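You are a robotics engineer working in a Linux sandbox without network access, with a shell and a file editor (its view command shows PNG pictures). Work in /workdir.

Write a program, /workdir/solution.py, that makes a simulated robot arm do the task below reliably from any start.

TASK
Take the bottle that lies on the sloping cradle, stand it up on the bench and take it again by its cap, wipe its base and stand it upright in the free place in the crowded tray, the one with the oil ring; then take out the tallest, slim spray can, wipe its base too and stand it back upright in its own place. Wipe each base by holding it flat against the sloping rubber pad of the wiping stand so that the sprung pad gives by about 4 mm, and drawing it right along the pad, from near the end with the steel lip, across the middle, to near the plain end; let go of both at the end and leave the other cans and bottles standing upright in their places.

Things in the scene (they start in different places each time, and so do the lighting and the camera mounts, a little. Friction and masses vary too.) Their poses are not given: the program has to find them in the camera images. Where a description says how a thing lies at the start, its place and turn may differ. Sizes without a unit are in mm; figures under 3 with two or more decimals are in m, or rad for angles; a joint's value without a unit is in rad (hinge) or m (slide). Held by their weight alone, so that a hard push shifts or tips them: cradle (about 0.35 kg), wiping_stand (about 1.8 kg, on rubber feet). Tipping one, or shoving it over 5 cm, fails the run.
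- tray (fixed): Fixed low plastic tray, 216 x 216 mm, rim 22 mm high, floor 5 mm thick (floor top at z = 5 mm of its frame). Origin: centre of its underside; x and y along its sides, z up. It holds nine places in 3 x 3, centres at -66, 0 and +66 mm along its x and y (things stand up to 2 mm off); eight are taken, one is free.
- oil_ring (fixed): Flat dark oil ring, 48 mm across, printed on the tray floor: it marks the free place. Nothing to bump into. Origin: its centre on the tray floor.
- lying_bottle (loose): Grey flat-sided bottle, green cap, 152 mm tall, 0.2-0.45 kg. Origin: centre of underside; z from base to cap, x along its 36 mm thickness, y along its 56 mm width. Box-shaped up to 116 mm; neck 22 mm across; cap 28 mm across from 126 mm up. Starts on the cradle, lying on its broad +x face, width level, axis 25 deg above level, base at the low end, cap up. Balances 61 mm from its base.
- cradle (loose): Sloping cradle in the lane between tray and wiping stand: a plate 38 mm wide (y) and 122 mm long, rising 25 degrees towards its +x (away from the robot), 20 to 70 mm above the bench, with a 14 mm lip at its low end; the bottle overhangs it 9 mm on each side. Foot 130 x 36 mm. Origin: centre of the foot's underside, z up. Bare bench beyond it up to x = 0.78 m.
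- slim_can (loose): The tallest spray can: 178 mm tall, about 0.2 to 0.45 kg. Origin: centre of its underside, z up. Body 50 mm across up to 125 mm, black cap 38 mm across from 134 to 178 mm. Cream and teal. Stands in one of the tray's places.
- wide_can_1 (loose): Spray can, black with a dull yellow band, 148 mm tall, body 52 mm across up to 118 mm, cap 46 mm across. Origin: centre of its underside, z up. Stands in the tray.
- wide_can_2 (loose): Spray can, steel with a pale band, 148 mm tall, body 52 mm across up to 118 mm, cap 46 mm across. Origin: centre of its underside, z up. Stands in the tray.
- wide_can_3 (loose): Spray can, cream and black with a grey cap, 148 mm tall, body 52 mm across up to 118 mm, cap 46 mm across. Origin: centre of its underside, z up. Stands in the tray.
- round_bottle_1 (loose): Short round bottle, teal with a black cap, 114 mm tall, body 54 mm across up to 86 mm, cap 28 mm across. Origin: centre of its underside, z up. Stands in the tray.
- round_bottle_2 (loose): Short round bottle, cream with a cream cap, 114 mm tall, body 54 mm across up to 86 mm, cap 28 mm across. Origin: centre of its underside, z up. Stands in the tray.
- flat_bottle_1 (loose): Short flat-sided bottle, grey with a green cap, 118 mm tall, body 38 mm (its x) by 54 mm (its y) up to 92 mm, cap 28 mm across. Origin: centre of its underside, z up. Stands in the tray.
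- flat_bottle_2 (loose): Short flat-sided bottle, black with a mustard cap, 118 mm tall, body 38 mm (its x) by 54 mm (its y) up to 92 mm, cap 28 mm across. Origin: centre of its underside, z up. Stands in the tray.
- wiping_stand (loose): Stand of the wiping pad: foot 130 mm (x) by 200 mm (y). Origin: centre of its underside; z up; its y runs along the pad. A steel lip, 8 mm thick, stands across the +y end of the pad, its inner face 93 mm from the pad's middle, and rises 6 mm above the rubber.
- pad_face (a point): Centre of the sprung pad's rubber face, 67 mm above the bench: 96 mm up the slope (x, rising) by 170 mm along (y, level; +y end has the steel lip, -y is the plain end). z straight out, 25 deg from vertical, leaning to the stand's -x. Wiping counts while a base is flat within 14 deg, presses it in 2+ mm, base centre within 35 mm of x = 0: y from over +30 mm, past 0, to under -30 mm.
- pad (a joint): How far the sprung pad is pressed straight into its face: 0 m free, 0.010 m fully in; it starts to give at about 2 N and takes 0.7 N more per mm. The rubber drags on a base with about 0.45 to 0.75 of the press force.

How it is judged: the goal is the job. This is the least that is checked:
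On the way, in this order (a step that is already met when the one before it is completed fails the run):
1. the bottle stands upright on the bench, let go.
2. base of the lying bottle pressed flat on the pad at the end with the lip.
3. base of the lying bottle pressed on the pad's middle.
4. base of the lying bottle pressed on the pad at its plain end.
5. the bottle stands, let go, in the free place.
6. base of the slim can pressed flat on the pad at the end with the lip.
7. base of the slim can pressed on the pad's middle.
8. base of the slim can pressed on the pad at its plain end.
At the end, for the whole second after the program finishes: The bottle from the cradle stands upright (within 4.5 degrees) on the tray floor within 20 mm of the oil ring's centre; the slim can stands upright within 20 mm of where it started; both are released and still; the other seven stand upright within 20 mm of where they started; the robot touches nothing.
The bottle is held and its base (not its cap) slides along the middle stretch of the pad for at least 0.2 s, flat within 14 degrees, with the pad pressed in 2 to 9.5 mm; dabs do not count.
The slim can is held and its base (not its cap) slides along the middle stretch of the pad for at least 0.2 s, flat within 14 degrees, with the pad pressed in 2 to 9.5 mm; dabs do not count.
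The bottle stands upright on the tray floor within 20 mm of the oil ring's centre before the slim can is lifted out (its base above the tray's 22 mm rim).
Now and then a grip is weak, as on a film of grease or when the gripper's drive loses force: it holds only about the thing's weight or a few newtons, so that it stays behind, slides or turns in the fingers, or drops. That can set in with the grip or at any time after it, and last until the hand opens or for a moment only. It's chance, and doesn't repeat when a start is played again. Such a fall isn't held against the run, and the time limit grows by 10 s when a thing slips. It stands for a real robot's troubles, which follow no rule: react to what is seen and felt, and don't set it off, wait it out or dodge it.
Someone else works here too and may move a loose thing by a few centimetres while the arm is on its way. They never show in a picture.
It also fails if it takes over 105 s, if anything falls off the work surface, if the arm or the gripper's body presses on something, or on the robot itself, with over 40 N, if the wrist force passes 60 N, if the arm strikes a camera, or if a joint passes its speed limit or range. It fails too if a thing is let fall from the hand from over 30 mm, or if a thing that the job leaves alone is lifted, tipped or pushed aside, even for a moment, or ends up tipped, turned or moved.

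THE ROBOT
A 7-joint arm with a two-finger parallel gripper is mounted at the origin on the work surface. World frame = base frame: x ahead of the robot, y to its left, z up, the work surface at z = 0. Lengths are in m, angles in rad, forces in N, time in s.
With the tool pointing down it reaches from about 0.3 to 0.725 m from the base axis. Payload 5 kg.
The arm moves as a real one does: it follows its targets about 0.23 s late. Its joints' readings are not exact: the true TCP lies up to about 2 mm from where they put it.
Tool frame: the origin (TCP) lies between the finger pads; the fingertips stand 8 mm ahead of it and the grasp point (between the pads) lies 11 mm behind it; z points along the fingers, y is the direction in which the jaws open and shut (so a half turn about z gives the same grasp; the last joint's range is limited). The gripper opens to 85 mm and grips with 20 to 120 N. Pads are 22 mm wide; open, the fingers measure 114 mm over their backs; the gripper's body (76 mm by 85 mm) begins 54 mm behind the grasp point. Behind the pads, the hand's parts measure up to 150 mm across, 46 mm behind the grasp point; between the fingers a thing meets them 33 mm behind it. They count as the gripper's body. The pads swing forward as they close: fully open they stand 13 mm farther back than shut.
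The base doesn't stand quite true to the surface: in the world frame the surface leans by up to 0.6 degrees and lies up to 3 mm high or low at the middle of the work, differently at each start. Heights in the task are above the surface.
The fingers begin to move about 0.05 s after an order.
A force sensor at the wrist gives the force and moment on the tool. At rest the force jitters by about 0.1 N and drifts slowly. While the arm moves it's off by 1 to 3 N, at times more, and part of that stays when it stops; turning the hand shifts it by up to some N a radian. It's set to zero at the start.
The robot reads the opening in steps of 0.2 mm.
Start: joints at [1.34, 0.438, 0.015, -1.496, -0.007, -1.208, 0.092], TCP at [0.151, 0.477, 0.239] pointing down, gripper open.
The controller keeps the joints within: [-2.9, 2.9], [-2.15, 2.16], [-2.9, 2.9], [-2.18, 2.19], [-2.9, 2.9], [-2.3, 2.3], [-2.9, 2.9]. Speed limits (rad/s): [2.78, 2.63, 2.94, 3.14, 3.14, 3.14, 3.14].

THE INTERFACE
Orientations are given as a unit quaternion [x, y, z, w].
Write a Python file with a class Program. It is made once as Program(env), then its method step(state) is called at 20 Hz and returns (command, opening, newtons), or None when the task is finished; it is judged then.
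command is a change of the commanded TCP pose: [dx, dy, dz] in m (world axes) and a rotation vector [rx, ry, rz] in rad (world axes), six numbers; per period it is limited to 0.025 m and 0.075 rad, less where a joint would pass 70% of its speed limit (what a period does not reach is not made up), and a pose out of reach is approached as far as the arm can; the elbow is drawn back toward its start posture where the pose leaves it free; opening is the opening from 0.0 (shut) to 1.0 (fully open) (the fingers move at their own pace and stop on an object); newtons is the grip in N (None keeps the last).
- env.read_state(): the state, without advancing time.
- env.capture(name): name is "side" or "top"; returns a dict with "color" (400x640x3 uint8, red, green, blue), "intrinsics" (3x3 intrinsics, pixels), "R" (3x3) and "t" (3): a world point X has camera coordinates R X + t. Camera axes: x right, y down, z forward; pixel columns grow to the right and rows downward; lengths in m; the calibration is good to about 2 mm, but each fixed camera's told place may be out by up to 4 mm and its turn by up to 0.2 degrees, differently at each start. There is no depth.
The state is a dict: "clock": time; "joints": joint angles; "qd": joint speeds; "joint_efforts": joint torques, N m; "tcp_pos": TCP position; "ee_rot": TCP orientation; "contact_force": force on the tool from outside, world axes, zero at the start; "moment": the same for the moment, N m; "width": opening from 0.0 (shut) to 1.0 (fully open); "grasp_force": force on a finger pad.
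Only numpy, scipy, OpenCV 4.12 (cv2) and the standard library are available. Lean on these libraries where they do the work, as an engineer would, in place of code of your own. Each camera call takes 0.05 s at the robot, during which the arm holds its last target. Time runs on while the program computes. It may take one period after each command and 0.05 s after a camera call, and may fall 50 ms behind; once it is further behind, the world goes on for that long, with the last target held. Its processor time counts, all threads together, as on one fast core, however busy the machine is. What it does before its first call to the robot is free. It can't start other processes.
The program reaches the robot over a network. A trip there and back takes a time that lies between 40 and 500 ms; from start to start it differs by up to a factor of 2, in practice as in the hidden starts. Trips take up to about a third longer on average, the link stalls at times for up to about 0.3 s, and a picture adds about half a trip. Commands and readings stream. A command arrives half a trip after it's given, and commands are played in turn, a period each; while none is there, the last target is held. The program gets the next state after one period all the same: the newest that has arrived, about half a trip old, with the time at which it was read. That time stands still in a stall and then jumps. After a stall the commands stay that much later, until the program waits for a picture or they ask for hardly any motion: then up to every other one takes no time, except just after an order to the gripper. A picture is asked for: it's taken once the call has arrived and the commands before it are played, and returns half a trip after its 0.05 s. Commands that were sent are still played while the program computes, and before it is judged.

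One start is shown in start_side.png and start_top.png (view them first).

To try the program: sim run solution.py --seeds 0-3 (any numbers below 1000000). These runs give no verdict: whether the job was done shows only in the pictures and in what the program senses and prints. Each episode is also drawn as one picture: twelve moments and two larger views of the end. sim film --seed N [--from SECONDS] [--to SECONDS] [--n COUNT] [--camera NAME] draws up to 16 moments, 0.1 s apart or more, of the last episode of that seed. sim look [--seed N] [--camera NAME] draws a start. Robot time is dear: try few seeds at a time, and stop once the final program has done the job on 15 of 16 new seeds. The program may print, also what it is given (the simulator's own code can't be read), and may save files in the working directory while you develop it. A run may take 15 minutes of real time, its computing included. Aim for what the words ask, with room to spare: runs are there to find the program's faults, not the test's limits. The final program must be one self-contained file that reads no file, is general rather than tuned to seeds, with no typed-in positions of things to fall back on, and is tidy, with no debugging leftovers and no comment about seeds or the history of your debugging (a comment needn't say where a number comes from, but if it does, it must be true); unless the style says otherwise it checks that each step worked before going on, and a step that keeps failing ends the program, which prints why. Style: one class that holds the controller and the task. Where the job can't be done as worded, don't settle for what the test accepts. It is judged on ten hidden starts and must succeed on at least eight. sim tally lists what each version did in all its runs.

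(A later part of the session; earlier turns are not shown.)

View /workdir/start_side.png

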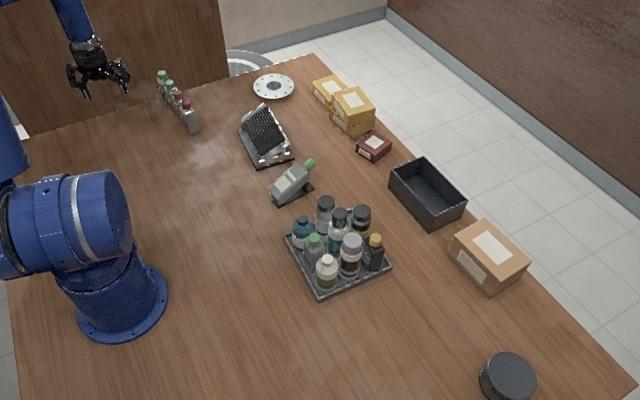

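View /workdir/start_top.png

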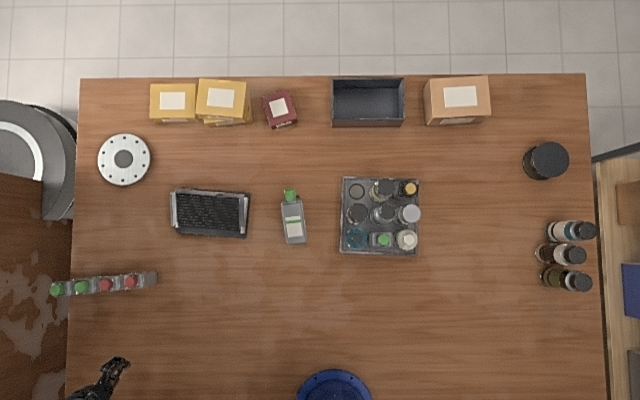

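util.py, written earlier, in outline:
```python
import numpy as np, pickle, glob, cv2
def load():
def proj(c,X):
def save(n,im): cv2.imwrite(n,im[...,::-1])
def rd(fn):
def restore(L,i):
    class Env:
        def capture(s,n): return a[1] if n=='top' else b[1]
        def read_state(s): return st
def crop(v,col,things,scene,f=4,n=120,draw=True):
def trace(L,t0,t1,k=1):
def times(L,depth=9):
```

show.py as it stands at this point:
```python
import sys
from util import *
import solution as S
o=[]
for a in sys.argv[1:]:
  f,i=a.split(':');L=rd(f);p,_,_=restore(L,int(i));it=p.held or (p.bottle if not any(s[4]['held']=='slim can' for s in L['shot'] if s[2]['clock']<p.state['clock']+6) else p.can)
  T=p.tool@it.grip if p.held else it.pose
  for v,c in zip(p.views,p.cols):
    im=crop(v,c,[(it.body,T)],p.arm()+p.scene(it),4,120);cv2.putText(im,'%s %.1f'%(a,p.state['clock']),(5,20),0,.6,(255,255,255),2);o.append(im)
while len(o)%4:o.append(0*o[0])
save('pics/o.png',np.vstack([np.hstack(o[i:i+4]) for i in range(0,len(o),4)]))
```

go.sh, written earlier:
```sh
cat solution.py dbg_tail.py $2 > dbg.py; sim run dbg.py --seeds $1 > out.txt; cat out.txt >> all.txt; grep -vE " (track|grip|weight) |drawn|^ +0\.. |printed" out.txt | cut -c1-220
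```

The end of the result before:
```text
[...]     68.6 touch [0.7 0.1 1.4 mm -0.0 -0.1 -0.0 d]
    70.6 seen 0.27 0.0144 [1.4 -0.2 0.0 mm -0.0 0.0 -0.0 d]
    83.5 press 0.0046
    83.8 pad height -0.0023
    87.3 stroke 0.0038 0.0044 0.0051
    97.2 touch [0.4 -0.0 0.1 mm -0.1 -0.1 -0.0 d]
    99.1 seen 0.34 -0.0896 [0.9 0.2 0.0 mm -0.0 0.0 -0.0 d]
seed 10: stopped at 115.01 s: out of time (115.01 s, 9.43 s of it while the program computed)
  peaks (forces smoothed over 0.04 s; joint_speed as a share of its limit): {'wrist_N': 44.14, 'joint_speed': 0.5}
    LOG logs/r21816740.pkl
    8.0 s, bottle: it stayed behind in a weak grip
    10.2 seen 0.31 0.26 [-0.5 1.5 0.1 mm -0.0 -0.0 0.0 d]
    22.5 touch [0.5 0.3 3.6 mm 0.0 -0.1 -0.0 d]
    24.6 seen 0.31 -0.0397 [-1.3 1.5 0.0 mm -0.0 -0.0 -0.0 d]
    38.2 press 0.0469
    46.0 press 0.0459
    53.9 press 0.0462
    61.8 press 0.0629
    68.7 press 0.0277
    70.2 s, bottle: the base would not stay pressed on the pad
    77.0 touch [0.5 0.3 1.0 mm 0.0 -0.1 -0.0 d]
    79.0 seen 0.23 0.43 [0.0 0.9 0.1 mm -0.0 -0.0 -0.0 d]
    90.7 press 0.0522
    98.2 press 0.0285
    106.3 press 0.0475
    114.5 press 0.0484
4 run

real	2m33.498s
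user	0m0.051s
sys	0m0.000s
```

```bash
cd /workdir; sed -i 's/" (track|grip|weight) |drawn/"^ +[0-9.]+ (track|grip|weight) |drawn/' go.sh; awk '/^seed 9/,/^seed 10/' out.txt | sed -n 5,22p | cut -c1-200;  awk '/^seed 10/,0' out.txt | sed -n 5,24p | cut -c1-200; python3 -c "
from util import *
L=rd('21816740');trace(L,34.5,38.5,2);print([l[0]['joints'].round(2) for l in L['log'] if 37.5<l[0]['clock']<37.6]);strokes(rd('21816704'));L=rd('21816753');trace(L,23.5,27,2)"; python3 show.py 21816740:7 21816740:8 21816753:5 21816753:6 21816753:7; sim film --seed 10 --from 35 --to 38.5 --n 4 --camera side
```

View /workdir/pics/o.png

```text
    0.5 wiping stand 0.36 0.77
    0.5 bottle 0.32 0.48
    4.3 track bottle [0.41 0.14] [0.42 0.14] [-0.1 0.0 -0.0 mm -0.0 -0.0 0.0 d] [-0.9 -0.3 0.0 mm 0.0 0.0 0.3 d]
    8.2 weight 3.79 0.055 63.86
    11.7 grip [0.39 0.13] [0.48 0.13] [-0.4 -0.7 -0.4 mm -0.0 0.0 -0.0 d] [-2.9 -1.4 -2.8 mm 0.0 -0.6 -0.0 d]
    15.7 touch [1.1 0.7 3.7 mm 0.0 -0.2 0.0 d]
    17.6 seen 0.43 0.12 [-1.2 3.6 -0.0 mm -0.0 0.0 -0.0 d]
    20.4 track bottle [0.34 0.31] [0.34 0.3 ] [-0.1 0.1 -0.0 mm -0.0 -0.0 -0.0 d] [-2.4 -2.8 -0.0 mm -0.0 0.0 -3.8 d]
    24.4 weight 3.77 0.026 59.13
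    24.9 s, bottle: the grip has weakened
    26.6 grip [0.29 0.23] [0.31 0.24] [-0.3 -0.1 0.1 mm -0.0 0.0 0.0 d] [-2.1 -0.0 12.5 mm 0.0 -0.6 0.0 d]
    32.5 touch [0.5 0.4 14.5 mm -0.0 -0.1 -0.0 d]
    34.5 seen 0.31 0.31 [-1.3 0.3 -0.1 mm 0.0 -0.0 -0.0 d]
    35.8 track bottle [0.31 0.31] [0.31 0.18] [-0.1 0.0 -0.0 mm 0.0 -0.0 -0.0 d] [-13.7 -18.9 -0.0 mm 0.0 -0.0 -8.0 d]
    39.4 weight 3.69 0.026 59.12
    42.3 track wiping stand [0.37 0.72] [0.37 0.73] [0.1 -0.4 -0.2 mm 0.0 0.0 0.0 d] [-0.1 -1.6 -0.4 mm 0.0 0.0 0.6 d]
    42.3 grip [0.37 0.15] [0.39 0.17] [0.4 -0.3 0.1 mm -0.0 -0.0 0.0 d] [1.5 -1.0 12.0 mm 0.1 0.4 0.0 d]
    46.5 press 0.0044
    0.5 wiping stand 0.35 0.63
    0.5 bottle 0.28 0.51
    4.3 track bottle [0.31 0.28] [0.31 0.28] [-0.0 0.1 0.1 mm -0.0 -0.0 0.0 d] [0.2 0.3 -0.0 mm 0.0 0.0 0.7 d]
    8.0 weight 0.42 0.0556 7.2
    8.0 s, bottle: it stayed behind in a weak grip
    10.2 seen 0.31 0.26 [-0.5 1.5 0.1 mm -0.0 -0.0 0.0 d]
    11.4 track bottle [0.3  0.26] [0.31 0.26] [-0.0 0.1 0.1 mm -0.0 -0.0 0.0 d] [0.2 0.7 -0.0 mm -0.0 0.0 0.6 d]
    15.1 weight 3.43 0.055 63.75
    18.7 grip [0.3  0.13] [0.35 0.13] [-0.2 -0.4 -0.1 mm -0.0 0.0 -0.0 d] [-2.2 -0.8 -0.4 mm -0.0 0.7 -0.0 d]
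    22.5 touch [0.5 0.3 3.6 mm 0.0 -0.1 -0.0 d]
    24.6 seen 0.31 -0.0397 [-1.3 1.5 0.0 mm -0.0 -0.0 -0.0 d]
    27.4 track bottle [0.23 0.3 ] [0.25 0.3 ] [-0.1 0.1 0.0 mm -0.0 -0.0 -0.0 d] [0.1 0.5 -0.0 mm 0.0 -0.0 -3.8 d]
    31.1 weight 2.98 0.0262 59.1
    34.2 track wiping stand [0.42 0.41] [0.43 0.41] [0.0 0.1 -0.2 mm -0.0 0.0 0.0 d] [0.1 0.2 -0.5 mm -0.0 0.0 0.1 d]
    34.2 grip [0.33 0.12] [0.4  0.13] [-0.6 -0.4 -0.1 mm -0.0 0.0 0.0 d] [-3.1 -0.6 -1.2 mm 0.0 -0.6 -0.0 d]
    38.2 press 0.0469
    39.7 track wiping stand [0.42 0.41] [0.43 0.4 ] [0.0 0.0 -0.2 mm -0.0 0.0 0.0 d] [0.1 0.2 -0.5 mm -0.0 0.0 0.1 d]
    39.7 grip [0.32 0.1 ] [0.41 0.11] [-0.6 -0.5 -0.1 mm -0.0 0.0 0.0 d] [-2.7 -0.8 -1.5 mm 0.0 -0.4 -0.0 d]
    41.9 track wiping stand [0.42 0.4 ] [0.43 0.4 ] [0.0 0.1 -0.2 mm -0.0 0.0 0.0 d] [0.1 0.2 -0.5 mm -0.0 0.0 0.1 d]
    41.9 grip [0.3  0.12] [0.39 0.13] [-0.6 -0.2 -0.1 mm -0.0 0.0 0.0 d] [-3.8 -0.0 -1.4 mm -0.0 -1.1 -0.0 d]
34.58 [ 439.5 -121.3  224.2] [-0.0 -0.3 -0.8] F [ 1.8  1.4 -2.7] M [-12.3  62.9   3.4] w26.2 g59 qd0.00 wipe/stroke/move
34.68 [ 439.5 -121.3  224.2] [ 1.4 -0.0 -4.0] F [ 1.9  1.1 -2.7] M [-12.0  62.4   3.5] w26.2 g59 qd0.00 wipe/stroke/move
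34.77 [ 439.5 -121.3  224.2] [  4.2   0.4 -10.1] F [ 1.9  1.3 -2.8] M [-12.1  63.1   3.2] w26.2 g59 qd0.00 wipe/stroke/move
34.88 [ 439.5 -121.3  224.2] [  7.1   1.0 -16.4] F [ 1.8  1.0 -2.9] M [-11.2  62.7   3.9] w26.2 g59 qd0.01 wipe/stroke/move
34.98 [ 440.1 -121.5  223.7] [  8.7   1.6 -20.6] F [ 1.8  1.5 -2.5] M [-10.8  62.0   3.5] w26.2 g59 qd0.05 wipe/stroke/move
35.08 [ 441.1 -122.2  221.1] [  8.2   2.3 -19.2] F [ 1.5  1.3 -2.4] M [-10.1  59.9   3.1] w26.2 g59 qd0.11 wipe/stroke/move
35.18 [ 442.2 -123.7  215.7] [  7.1   3.8 -13.8] F [ 1.0  0.7 -2.2] M [-16.5  64.5  -0.6] w26.2 g59 qd0.14 wipe/stroke/settle
35.28 [ 444.2 -123.3  209.7] [ 5.1  3.5 -7.8] F [ 1.5  0.9 -3.1] M [-14.6  63.1   1.8] w26.2 g59 qd0.13 wipe/stroke/settle
35.38 [ 446.6 -121.0  205.1] [ 2.7  1.2 -3.2] F [ 2.0  2.0 -3.4] M [-11.4  61.8   2.8] w26.2 g59 qd0.08 wipe/stroke/settle
35.48 [ 448.0 -119.8  203.2] [ 1.3 -0.0 -1.3] F [ 1.7  1.5 -3.0] M [-11.4  60.8   3.2] w26.2 g59 qd0.04 wipe/stroke/settle
35.58 [ 448.8 -119.9  203.0] [ 0.5  0.1 -1.1] F [ 1.8  1.1 -2.9] M [-12.2  61.4   2.4] w26.2 g59 qd0.02 wipe/stroke/mean_force
35.68 [ 449.1 -120.1  203.0] [ 0.2  0.2 -1.1] F [ 1.9  1.3 -2.7] M [-12.1  62.5   2.5] w26.2 g59 qd0.01 wipe/stroke/mean_force
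35.78 [ 449.2 -120.1  203.0] [ 0.5  0.4 -2.1] F [ 1.9  1.3 -2.9] M [-11.5  61.7   2.4] w26.2 g59 qd0.00 wipe/stroke/feel
35.88 [ 449.3 -120.1  203.0] [ 0.9  0.4 -3.1] F [ 1.9  1.0 -3.0] M [-14.3  63.5   1.6] w26.2 g59 qd0.01 wipe/stroke/feel
35.98 [ 449.7 -119.5  203.0] [ 1.0 -0.1 -4.1] F [ 1.7  1.3 -2.6] M [-11.2  61.6   3.3] w26.2 g59 qd0.01 wipe/stroke/feel
36.08 [ 449.8 -119.3  202.4] [ 1.3 -0.3 -4.5] F [ 1.8  1.5 -2.7] M [-10.9  62.2   2.9] w26.2 g59 qd0.02 wipe/stroke/feel
36.18 [ 449.9 -119.4  201.4] [ 1.7 -0.0 -4.5] F [ 1.8  1.4 -2.5] M [-12.3  62.7   2.2] w26.2 g59 qd0.02 wipe/stroke/feel
36.27 [ 450.2 -119.4  200.6] [ 1.9  0.1 -4.7] F [ 1.4  1.3 -2.8] M [-12.2  62.3   1.9] w26.2 g59 qd0.03 wipe/stroke/feel
36.38 [ 450.6 -119.3  199.7] [ 1.9  0.0 -4.8] F [ 1.7  1.5 -2.8] M [-12.5  62.7   2.2] w26.2 g59 qd0.03 wipe/stroke/feel
36.48 [ 451.1 -119.2  198.8] [ 1.9  0.0 -4.9] F [ 1.8  1.1 -2.9] M [-12.9  62.0   2.5] w26.2 g59 qd0.03 wipe/stroke/feel
36.58 [ 451.6 -119.2  197.8] [ 1.9  0.0 -4.8] F [ 0.8  1.3 -1.7] M [-8.4 65.1  4.4] w26.2 g59 qd0.03 wipe/stroke/feel
36.68 [ 452.0 -119.1  196.8] [ 1.9  0.0 -4.9] F [ 0.8  1.2 -0.8] M [-2.9 67.3  7.3] w26.2 g59 qd0.03 wipe/stroke/feel
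36.77 [ 452.4 -119.0  195.9] [ 1.5 -0.0 -4.0] F [ 0.5  1.3 -0.4] M [-3.3 69.1  8.4] w26.2 g59 qd0.03 wipe/stroke/settle
36.88 [ 452.9 -118.9  194.9] [ 1.0 -0.1 -3.0] F [-0.2  1.3  0.3] M [-0.3 71.4  9.1] w26.2 g59 qd0.03 wipe/stroke/settle
36.98 [ 453.4 -118.9  193.9] [ 0.5 -0.2 -1.9] F [-1.5  1.3  2.3] M [-0.9 75.2 10.0] w26.2 g60 qd0.02 wipe/stroke/settle
37.08 [ 453.5 -119.0  193.2] [ 0.4 -0.0 -1.3] F [-12.1   0.6  21.5] M [ 31.9 110.6  26.4] w26.2 g62 qd0.01 wipe/stroke/settle
37.17 [ 453.5 -119.2  193.2] [ 0.3  0.1 -1.2] F [-14.3   1.4  24.6] M [ 52.3 120.3  37.9] w26.2 g62 qd0.01 wipe/stroke/settle
37.27 [ 453.6 -119.2  193.2] [ 0.3  0.2 -1.2] F [-15.1   1.9  25.6] M [ 61.6 127.4  43.1] w26.2 g63 qd0.00 wipe/stroke/settle
37.38 [ 453.6 -119.2  193.2] [ 0.2  0.2 -1.2] F [-15.7   2.0  26.9] M [ 64.9 130.0  44.1] w26.2 g63 qd0.00 wipe/stroke/settle
37.48 [ 453.6 -119.3  193.1] [ 0.2  0.2 -1.2] F [-15.9   1.8  27.5] M [ 66.8 131.5  45.5] w26.2 g63 qd0.00 wipe/stroke/settle
37.58 [ 453.6 -119.3  193.1] [ 0.2  0.2 -1.2] F [-16.1   2.0  27.5] M [ 68.6 131.8  46.4] w26.2 g63 qd0.00 wipe/stroke/settle
37.68 [ 453.7 -119.3  193.1] [ 0.2  0.2 -1.2] F [-16.1   2.0  27.4] M [ 69.9 132.1  46.5] w26.2 g63 qd0.00 wipe/stroke/settle
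37.78 [ 453.6 -119.3  193.1] [ 0.2  0.2 -1.2] F [-15.9   2.0  27.5] M [ 69.8 131.5  46.2] w26.2 g63 qd0.00 wipe/stroke/settle
37.88 [ 453.6 -119.3  193.1] [ 0.2  0.2 -1.2] F [-16.1   2.1  27.5] M [ 69.9 132.1  46.8] w26.2 g63 qd0.00 wipe/stroke/settle
37.98 [ 453.6 -119.3  193.1] [ 0.2  0.2 -1.2] F [-16.1   2.1  27.6] M [ 71.6 131.6  47.7] w26.2 g63 qd0.00 wipe/stroke/mean_force
38.08 [ 453.6 -119.3  193.1] [ 0.2  0.2 -1.2] F [-16.1   2.1  27.6] M [ 71.9 131.7  47.2] w26.2 g63 qd0.00 wipe/stroke/mean_force
38.17 [ 453.6 -119.3  193.1] [ 0.2  0.2 -1.2] F [-16.0   2.2  27.4] M [ 72.3 131.7  47.7] w26.2 g63 qd0.00 wipe/move
38.28 [ 453.6 -119.3  193.1] [-1.1  0.0  1.6] F [-16.1   2.2  27.3] M [ 72.4 131.8  48.4] w26.2 g63 qd0.00 wipe/move
38.38 [ 453.6 -119.3  193.1] [-6.0 -0.8 12.4] F [-16.0   2.1  27.5] M [ 73.5 131.7  48.2] w26.2 g63 qd0.00 wipe/move
38.48 [ 453.6 -119.3  193.1] [-10.9  -1.7  23.1] F [-15.9   2.2  27.4] M [ 73.1 131.3  48.6] w26.2 g63 qd0.00 wipe/move
[array([-0.2,  0.2, -0.1, -2.0,  0.4, -0.6, -0.8]), array([-0.2,  0.2, -0.1, -2.0,  0.4, -0.6, -0.8])]
y   [ 52  52  52  52  52  52  52  52  52  51  48  44  40  36  32  28  25  21  17  13  10   6   2  -2  -5  -9 -13 -17 -20 -24 -28 -32 -35 -39 -43 -46 -49 -52]
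pos [4.6 4.6 4.7 4.8 4.7 4.6 4.6 4.7 4.5 4.0 3.3 3.4 3.8 4.1 4.2 4.3 4.2 4.0 3.9 3.9 4.0 4.0 4.1 4.1 4.0 4.0 4.0 4.0 4.0 4.0 4.0 4.0 4.0 4.0 4.1 4.1 4.1 4.2]
frc [4.6 4.7 4.9 4.9 4.7 4.4 4.7 4.6 4.4 4.3 3.7 2.5 4.7 4.4 4.2 4.5 4.1 4.0 4.1 4.0 4.2 4.0 4.5 4.3 3.8 4.4 4.0 4.2 4.1 4.0 4.5 4.1 4.1 4.1 4.4 3.9 4.1 4.4]
y   [52 52 52 52 52 52 52 52 51 49 47 43 38 34]
pos [5.1 5.3 5.5 5.7 5.9 6.1 6.3 6.3 5.8 5.2 4.8 3.6 1.9 0.6]
frc [5.3 5.4 5.6 5.9 5.8 6.5 6.1 5.9 5.6 4.5 3.8 3.4 1.5 0.6]
y   [ 52  52  52  52  52  52  52  52  51  49  46  42  38  35  31  27  24  20  16  13   9   5   1  -2  -6 -10 -14 -17 -21 -25 -29 -32 -36 -40 -43 -47 -50 -52]
pos [4.3 4.3 4.3 4.3 4.3 4.3 4.3 4.3 4.3 4.3 4.7 4.5 4.3 4.1 3.9 3.8 3.9 4.0 4.1 4.1 4.1 4.0 4.0 4.0 4.0 4.0 4.0 4.0 4.0 4.0 4.0 4.0 4.0 4.0 4.1 4.1 4.1 4.2]
frc [4.5 4.3 4.4 4.4 4.3 4.2 4.1 4.2 4.5 4.1 4.0 5.1 4.1 3.7 3.3 3.3 4.5 4.2 4.2 4.4 3.6 4.1 3.9 4.3 3.5 4.0 4.2 4.3 3.7 3.8 3.8 4.2 3.9 4.1 4.4 4.3 4.0 3.9]
23.50 [658.9  24.0 134.1] [-0.1 -0.2  3.6] F [-2.5 -2.6  3.6] M [ -0.8 -11.1   5.1] w26.0 g59 qd0.04 take_by_cap/take/move
23.59 [659.2  24.0 134.1] [-0.3 -0.1  9.6] F [-4.0 -2.5  5.4] M [-8.4 18.7  6.0] w26.0 g60 qd0.03 take_by_cap/take/move
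23.70 [659.1  24.0 134.1] [-0.2 -0.2 11.3] F [-3.7 -2.8  1.3] M [-16.9  11.5   7.2] w26.0 g59 qd0.04 take_by_cap/take/move
23.80 [659.5  24.5 134.6] [-0.6 -0.7 10.8] F [-3.1 -1.8 -4.4] M [1.6 0.1 7.0] w26.0 g59 qd0.04 take_by_cap/take/settle
23.90 [660.0  24.8 136.8] [-1.1 -1.0  8.6] F [-2.0 -1.8 -4.0] M [  2.0 -18.2   6.3] w26.0 g59 qd0.10 take_by_cap/take/settle
24.00 [657.7  24.5 139.9] [ 1.2 -0.7  5.5] F [-3.3 -2.1 -4.4] M [1.4 7.1 6.3] w26.0 g59 qd0.08 take_by_cap/take/settle
24.10 [658.4  24.4 143.3] [ 0.4 -0.5  2.1] F [-3.1 -1.9 -3.9] M [ 1.3 -3.1  7.2] w26.0 g59 qd0.04 take_by_cap/take/settle
24.20 [659.1  24.2 145.0] [-0.2 -0.4  0.4] F [-2.9 -1.9 -3.9] M [ 1.2 -3.2  6.8] w26.0 g59 qd0.03 take_by_cap/take/mean_force
24.30 [659.0  24.2 145.2] [-0.1 -0.3  0.2] F [-3.1 -2.0 -3.9] M [ 0.6 -0.7  7.2] w26.0 g59 qd0.03 take_by_cap/take/mean_force
24.40 [659.1  24.2 145.4] [-0.2 -0.4 -0.0] F [-3.0 -2.0 -4.0] M [ 1.2 -1.3  6.9] w26.0 g59 qd0.03 wipe/travel/move
24.50 [659.4  24.2 145.8] [-0.5 -0.4  1.5] F [-2.8 -1.9 -4.1] M [ 0.7 -1.7  6.9] w26.0 g59 qd0.03 wipe/travel/move
24.60 [659.8  24.2 146.3] [-0.9 -0.4 11.8] F [-2.8 -2.1 -4.0] M [ 1.7 -1.6  6.7] w26.0 g59 qd0.02 wipe/travel/move
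24.70 [660.1  24.2 146.7] [-1.3 -0.3 35.5] F [-3.1 -1.9 -3.7] M [ 1.8 -2.1  6.8] w26.0 g59 qd0.02 wipe/travel/move
24.80 [659.9  24.2 147.3] [-2.4  1.7 65.2] F [-2.9 -1.8 -4.0] M [ 1.7 -5.2  6.4] w26.0 g59 qd0.05 wipe/travel/move
24.89 [657.6  23.9 149.2] [-6.1 11.3 85.5] F [-2.8 -1.8 -4.5] M [-1.3 -1.3  7.2] w26.6 g34 qd0.18 wipe/travel/move
24.99 [655.6  23.8 158.9] [-4.2 11.5 75.8] F [-3.3 -2.0 -6.9] M [-0.6  4.7  7.5] w25.0 g59 qd0.38 recover/pause
25.10 [656.9  24.5 181.1] [-5.4 10.7 53.6] F [-3.1 -1.7 -3.9] M [-4.5 -6.2  6.5] w24.8 g59 qd0.45 recover/pause
25.20 [657.2  26.8 204.7] [-5.7  8.5 30.0] F [-2.5 -0.7 -2.7] M [ 6.6 -7.0  7.5] w24.8 g59 qd0.28 recover/pause
25.30 [654.9  28.2 222.7] [-3.4  7.1 12.0] F [-3.4 -2.0 -2.6] M [-0.7  1.8  6.7] w24.8 g59 qd0.21 recover/pause
25.40 [653.1  30.6 231.5] [ 0.8 -1.3 -3.3] F [-3.5 -2.3 -2.7] M [0.3 2.5 7.3] w24.8 g59 qd0.07 recover/put_on_bench/travel/move
25.50 [652.1  33.2 233.3] [  2.5  -4.9 -11.7] F [-3.0 -2.0 -3.4] M [3.1 1.0 6.6] w24.8 g59 qd0.03 recover/put_on_bench/travel/move
25.60 [651.7  34.6 233.2] [  5.6 -10.3 -37.2] F [-3.3 -2.2 -3.8] M [2.5 3.0 7.4] w24.8 g59 qd0.02 recover/put_on_bench/travel/move
25.70 [651.8  34.6 233.2] [  7.8 -13.8 -59.6] F [-2.8 -2.3 -3.8] M [2.6 0.2 7.8] w24.8 g59 qd0.01 recover/put_on_bench/travel/move
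25.80 [653.4  34.0 233.1] [  6.7 -13.8 -63.9] F [-4.3 -1.9 -2.9] M [ 7.3 17.1  7.1] w24.8 g59 qd0.17 recover/put_on_bench/travel/move
25.90 [658.3  31.6 224.8] [  1.9 -11.4 -55.7] F [-2.2 -1.2 -1.4] M [  3.4 -12.7   6.5] w24.8 g59 qd0.30 recover/put_on_bench/travel/settle
25.99 [658.8  27.8 205.1] [  1.3  -7.6 -36.0] F [-2.4 -1.6 -2.7] M [ 0.8 -2.6  6.2] w24.8 g59 qd0.28 recover/put_on_bench/travel/settle
26.10 [657.6  23.6 181.9] [  2.6  -3.4 -12.8] F [-3.0 -2.2 -5.7] M [-2.7  3.8  6.6] w24.8 g59 qd0.20 recover/put_on_bench/travel/settle
26.20 [658.1  21.5 172.1] [ 2.0 -1.3 -2.9] F [-3.1 -1.7 -5.0] M [-0.5 -1.0  6.3] w24.8 g59 qd0.09 recover/put_on_bench/travel/settle
26.29 [659.5  20.8 170.8] [ 0.7 -0.6 -1.6] F [-2.8 -1.8 -3.4] M [ 0.9 -4.2  6.6] w24.8 g59 qd0.05 recover/put_on_bench/travel/settle
26.80 [660.2  20.7 169.2] [-0.0 -0.5 -0.4] F [-3.2 -1.8 -3.7] M [ 1.9 -1.9  6.8] w24.8 g59 qd0.00 recover/put_on_bench/set_down/move
26.89 [660.2  20.6 169.1] [-0.0 -0.4 -3.3] F [-3.0 -1.9 -3.7] M [-0.4 -1.8  7.4] w24.8 g59 qd0.00 recover/put_on_bench/set_down/move
27.00 [660.2  20.5 169.1] [-0.0 -0.3 -4.9] F [-3.2 -1.9 -3.7] M [ 1.7 -1.5  6.9] w24.8 g59 qd0.00 recover/put_on_bench/set_down/move
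picture: /workdir/pics/part_1_10.png
```

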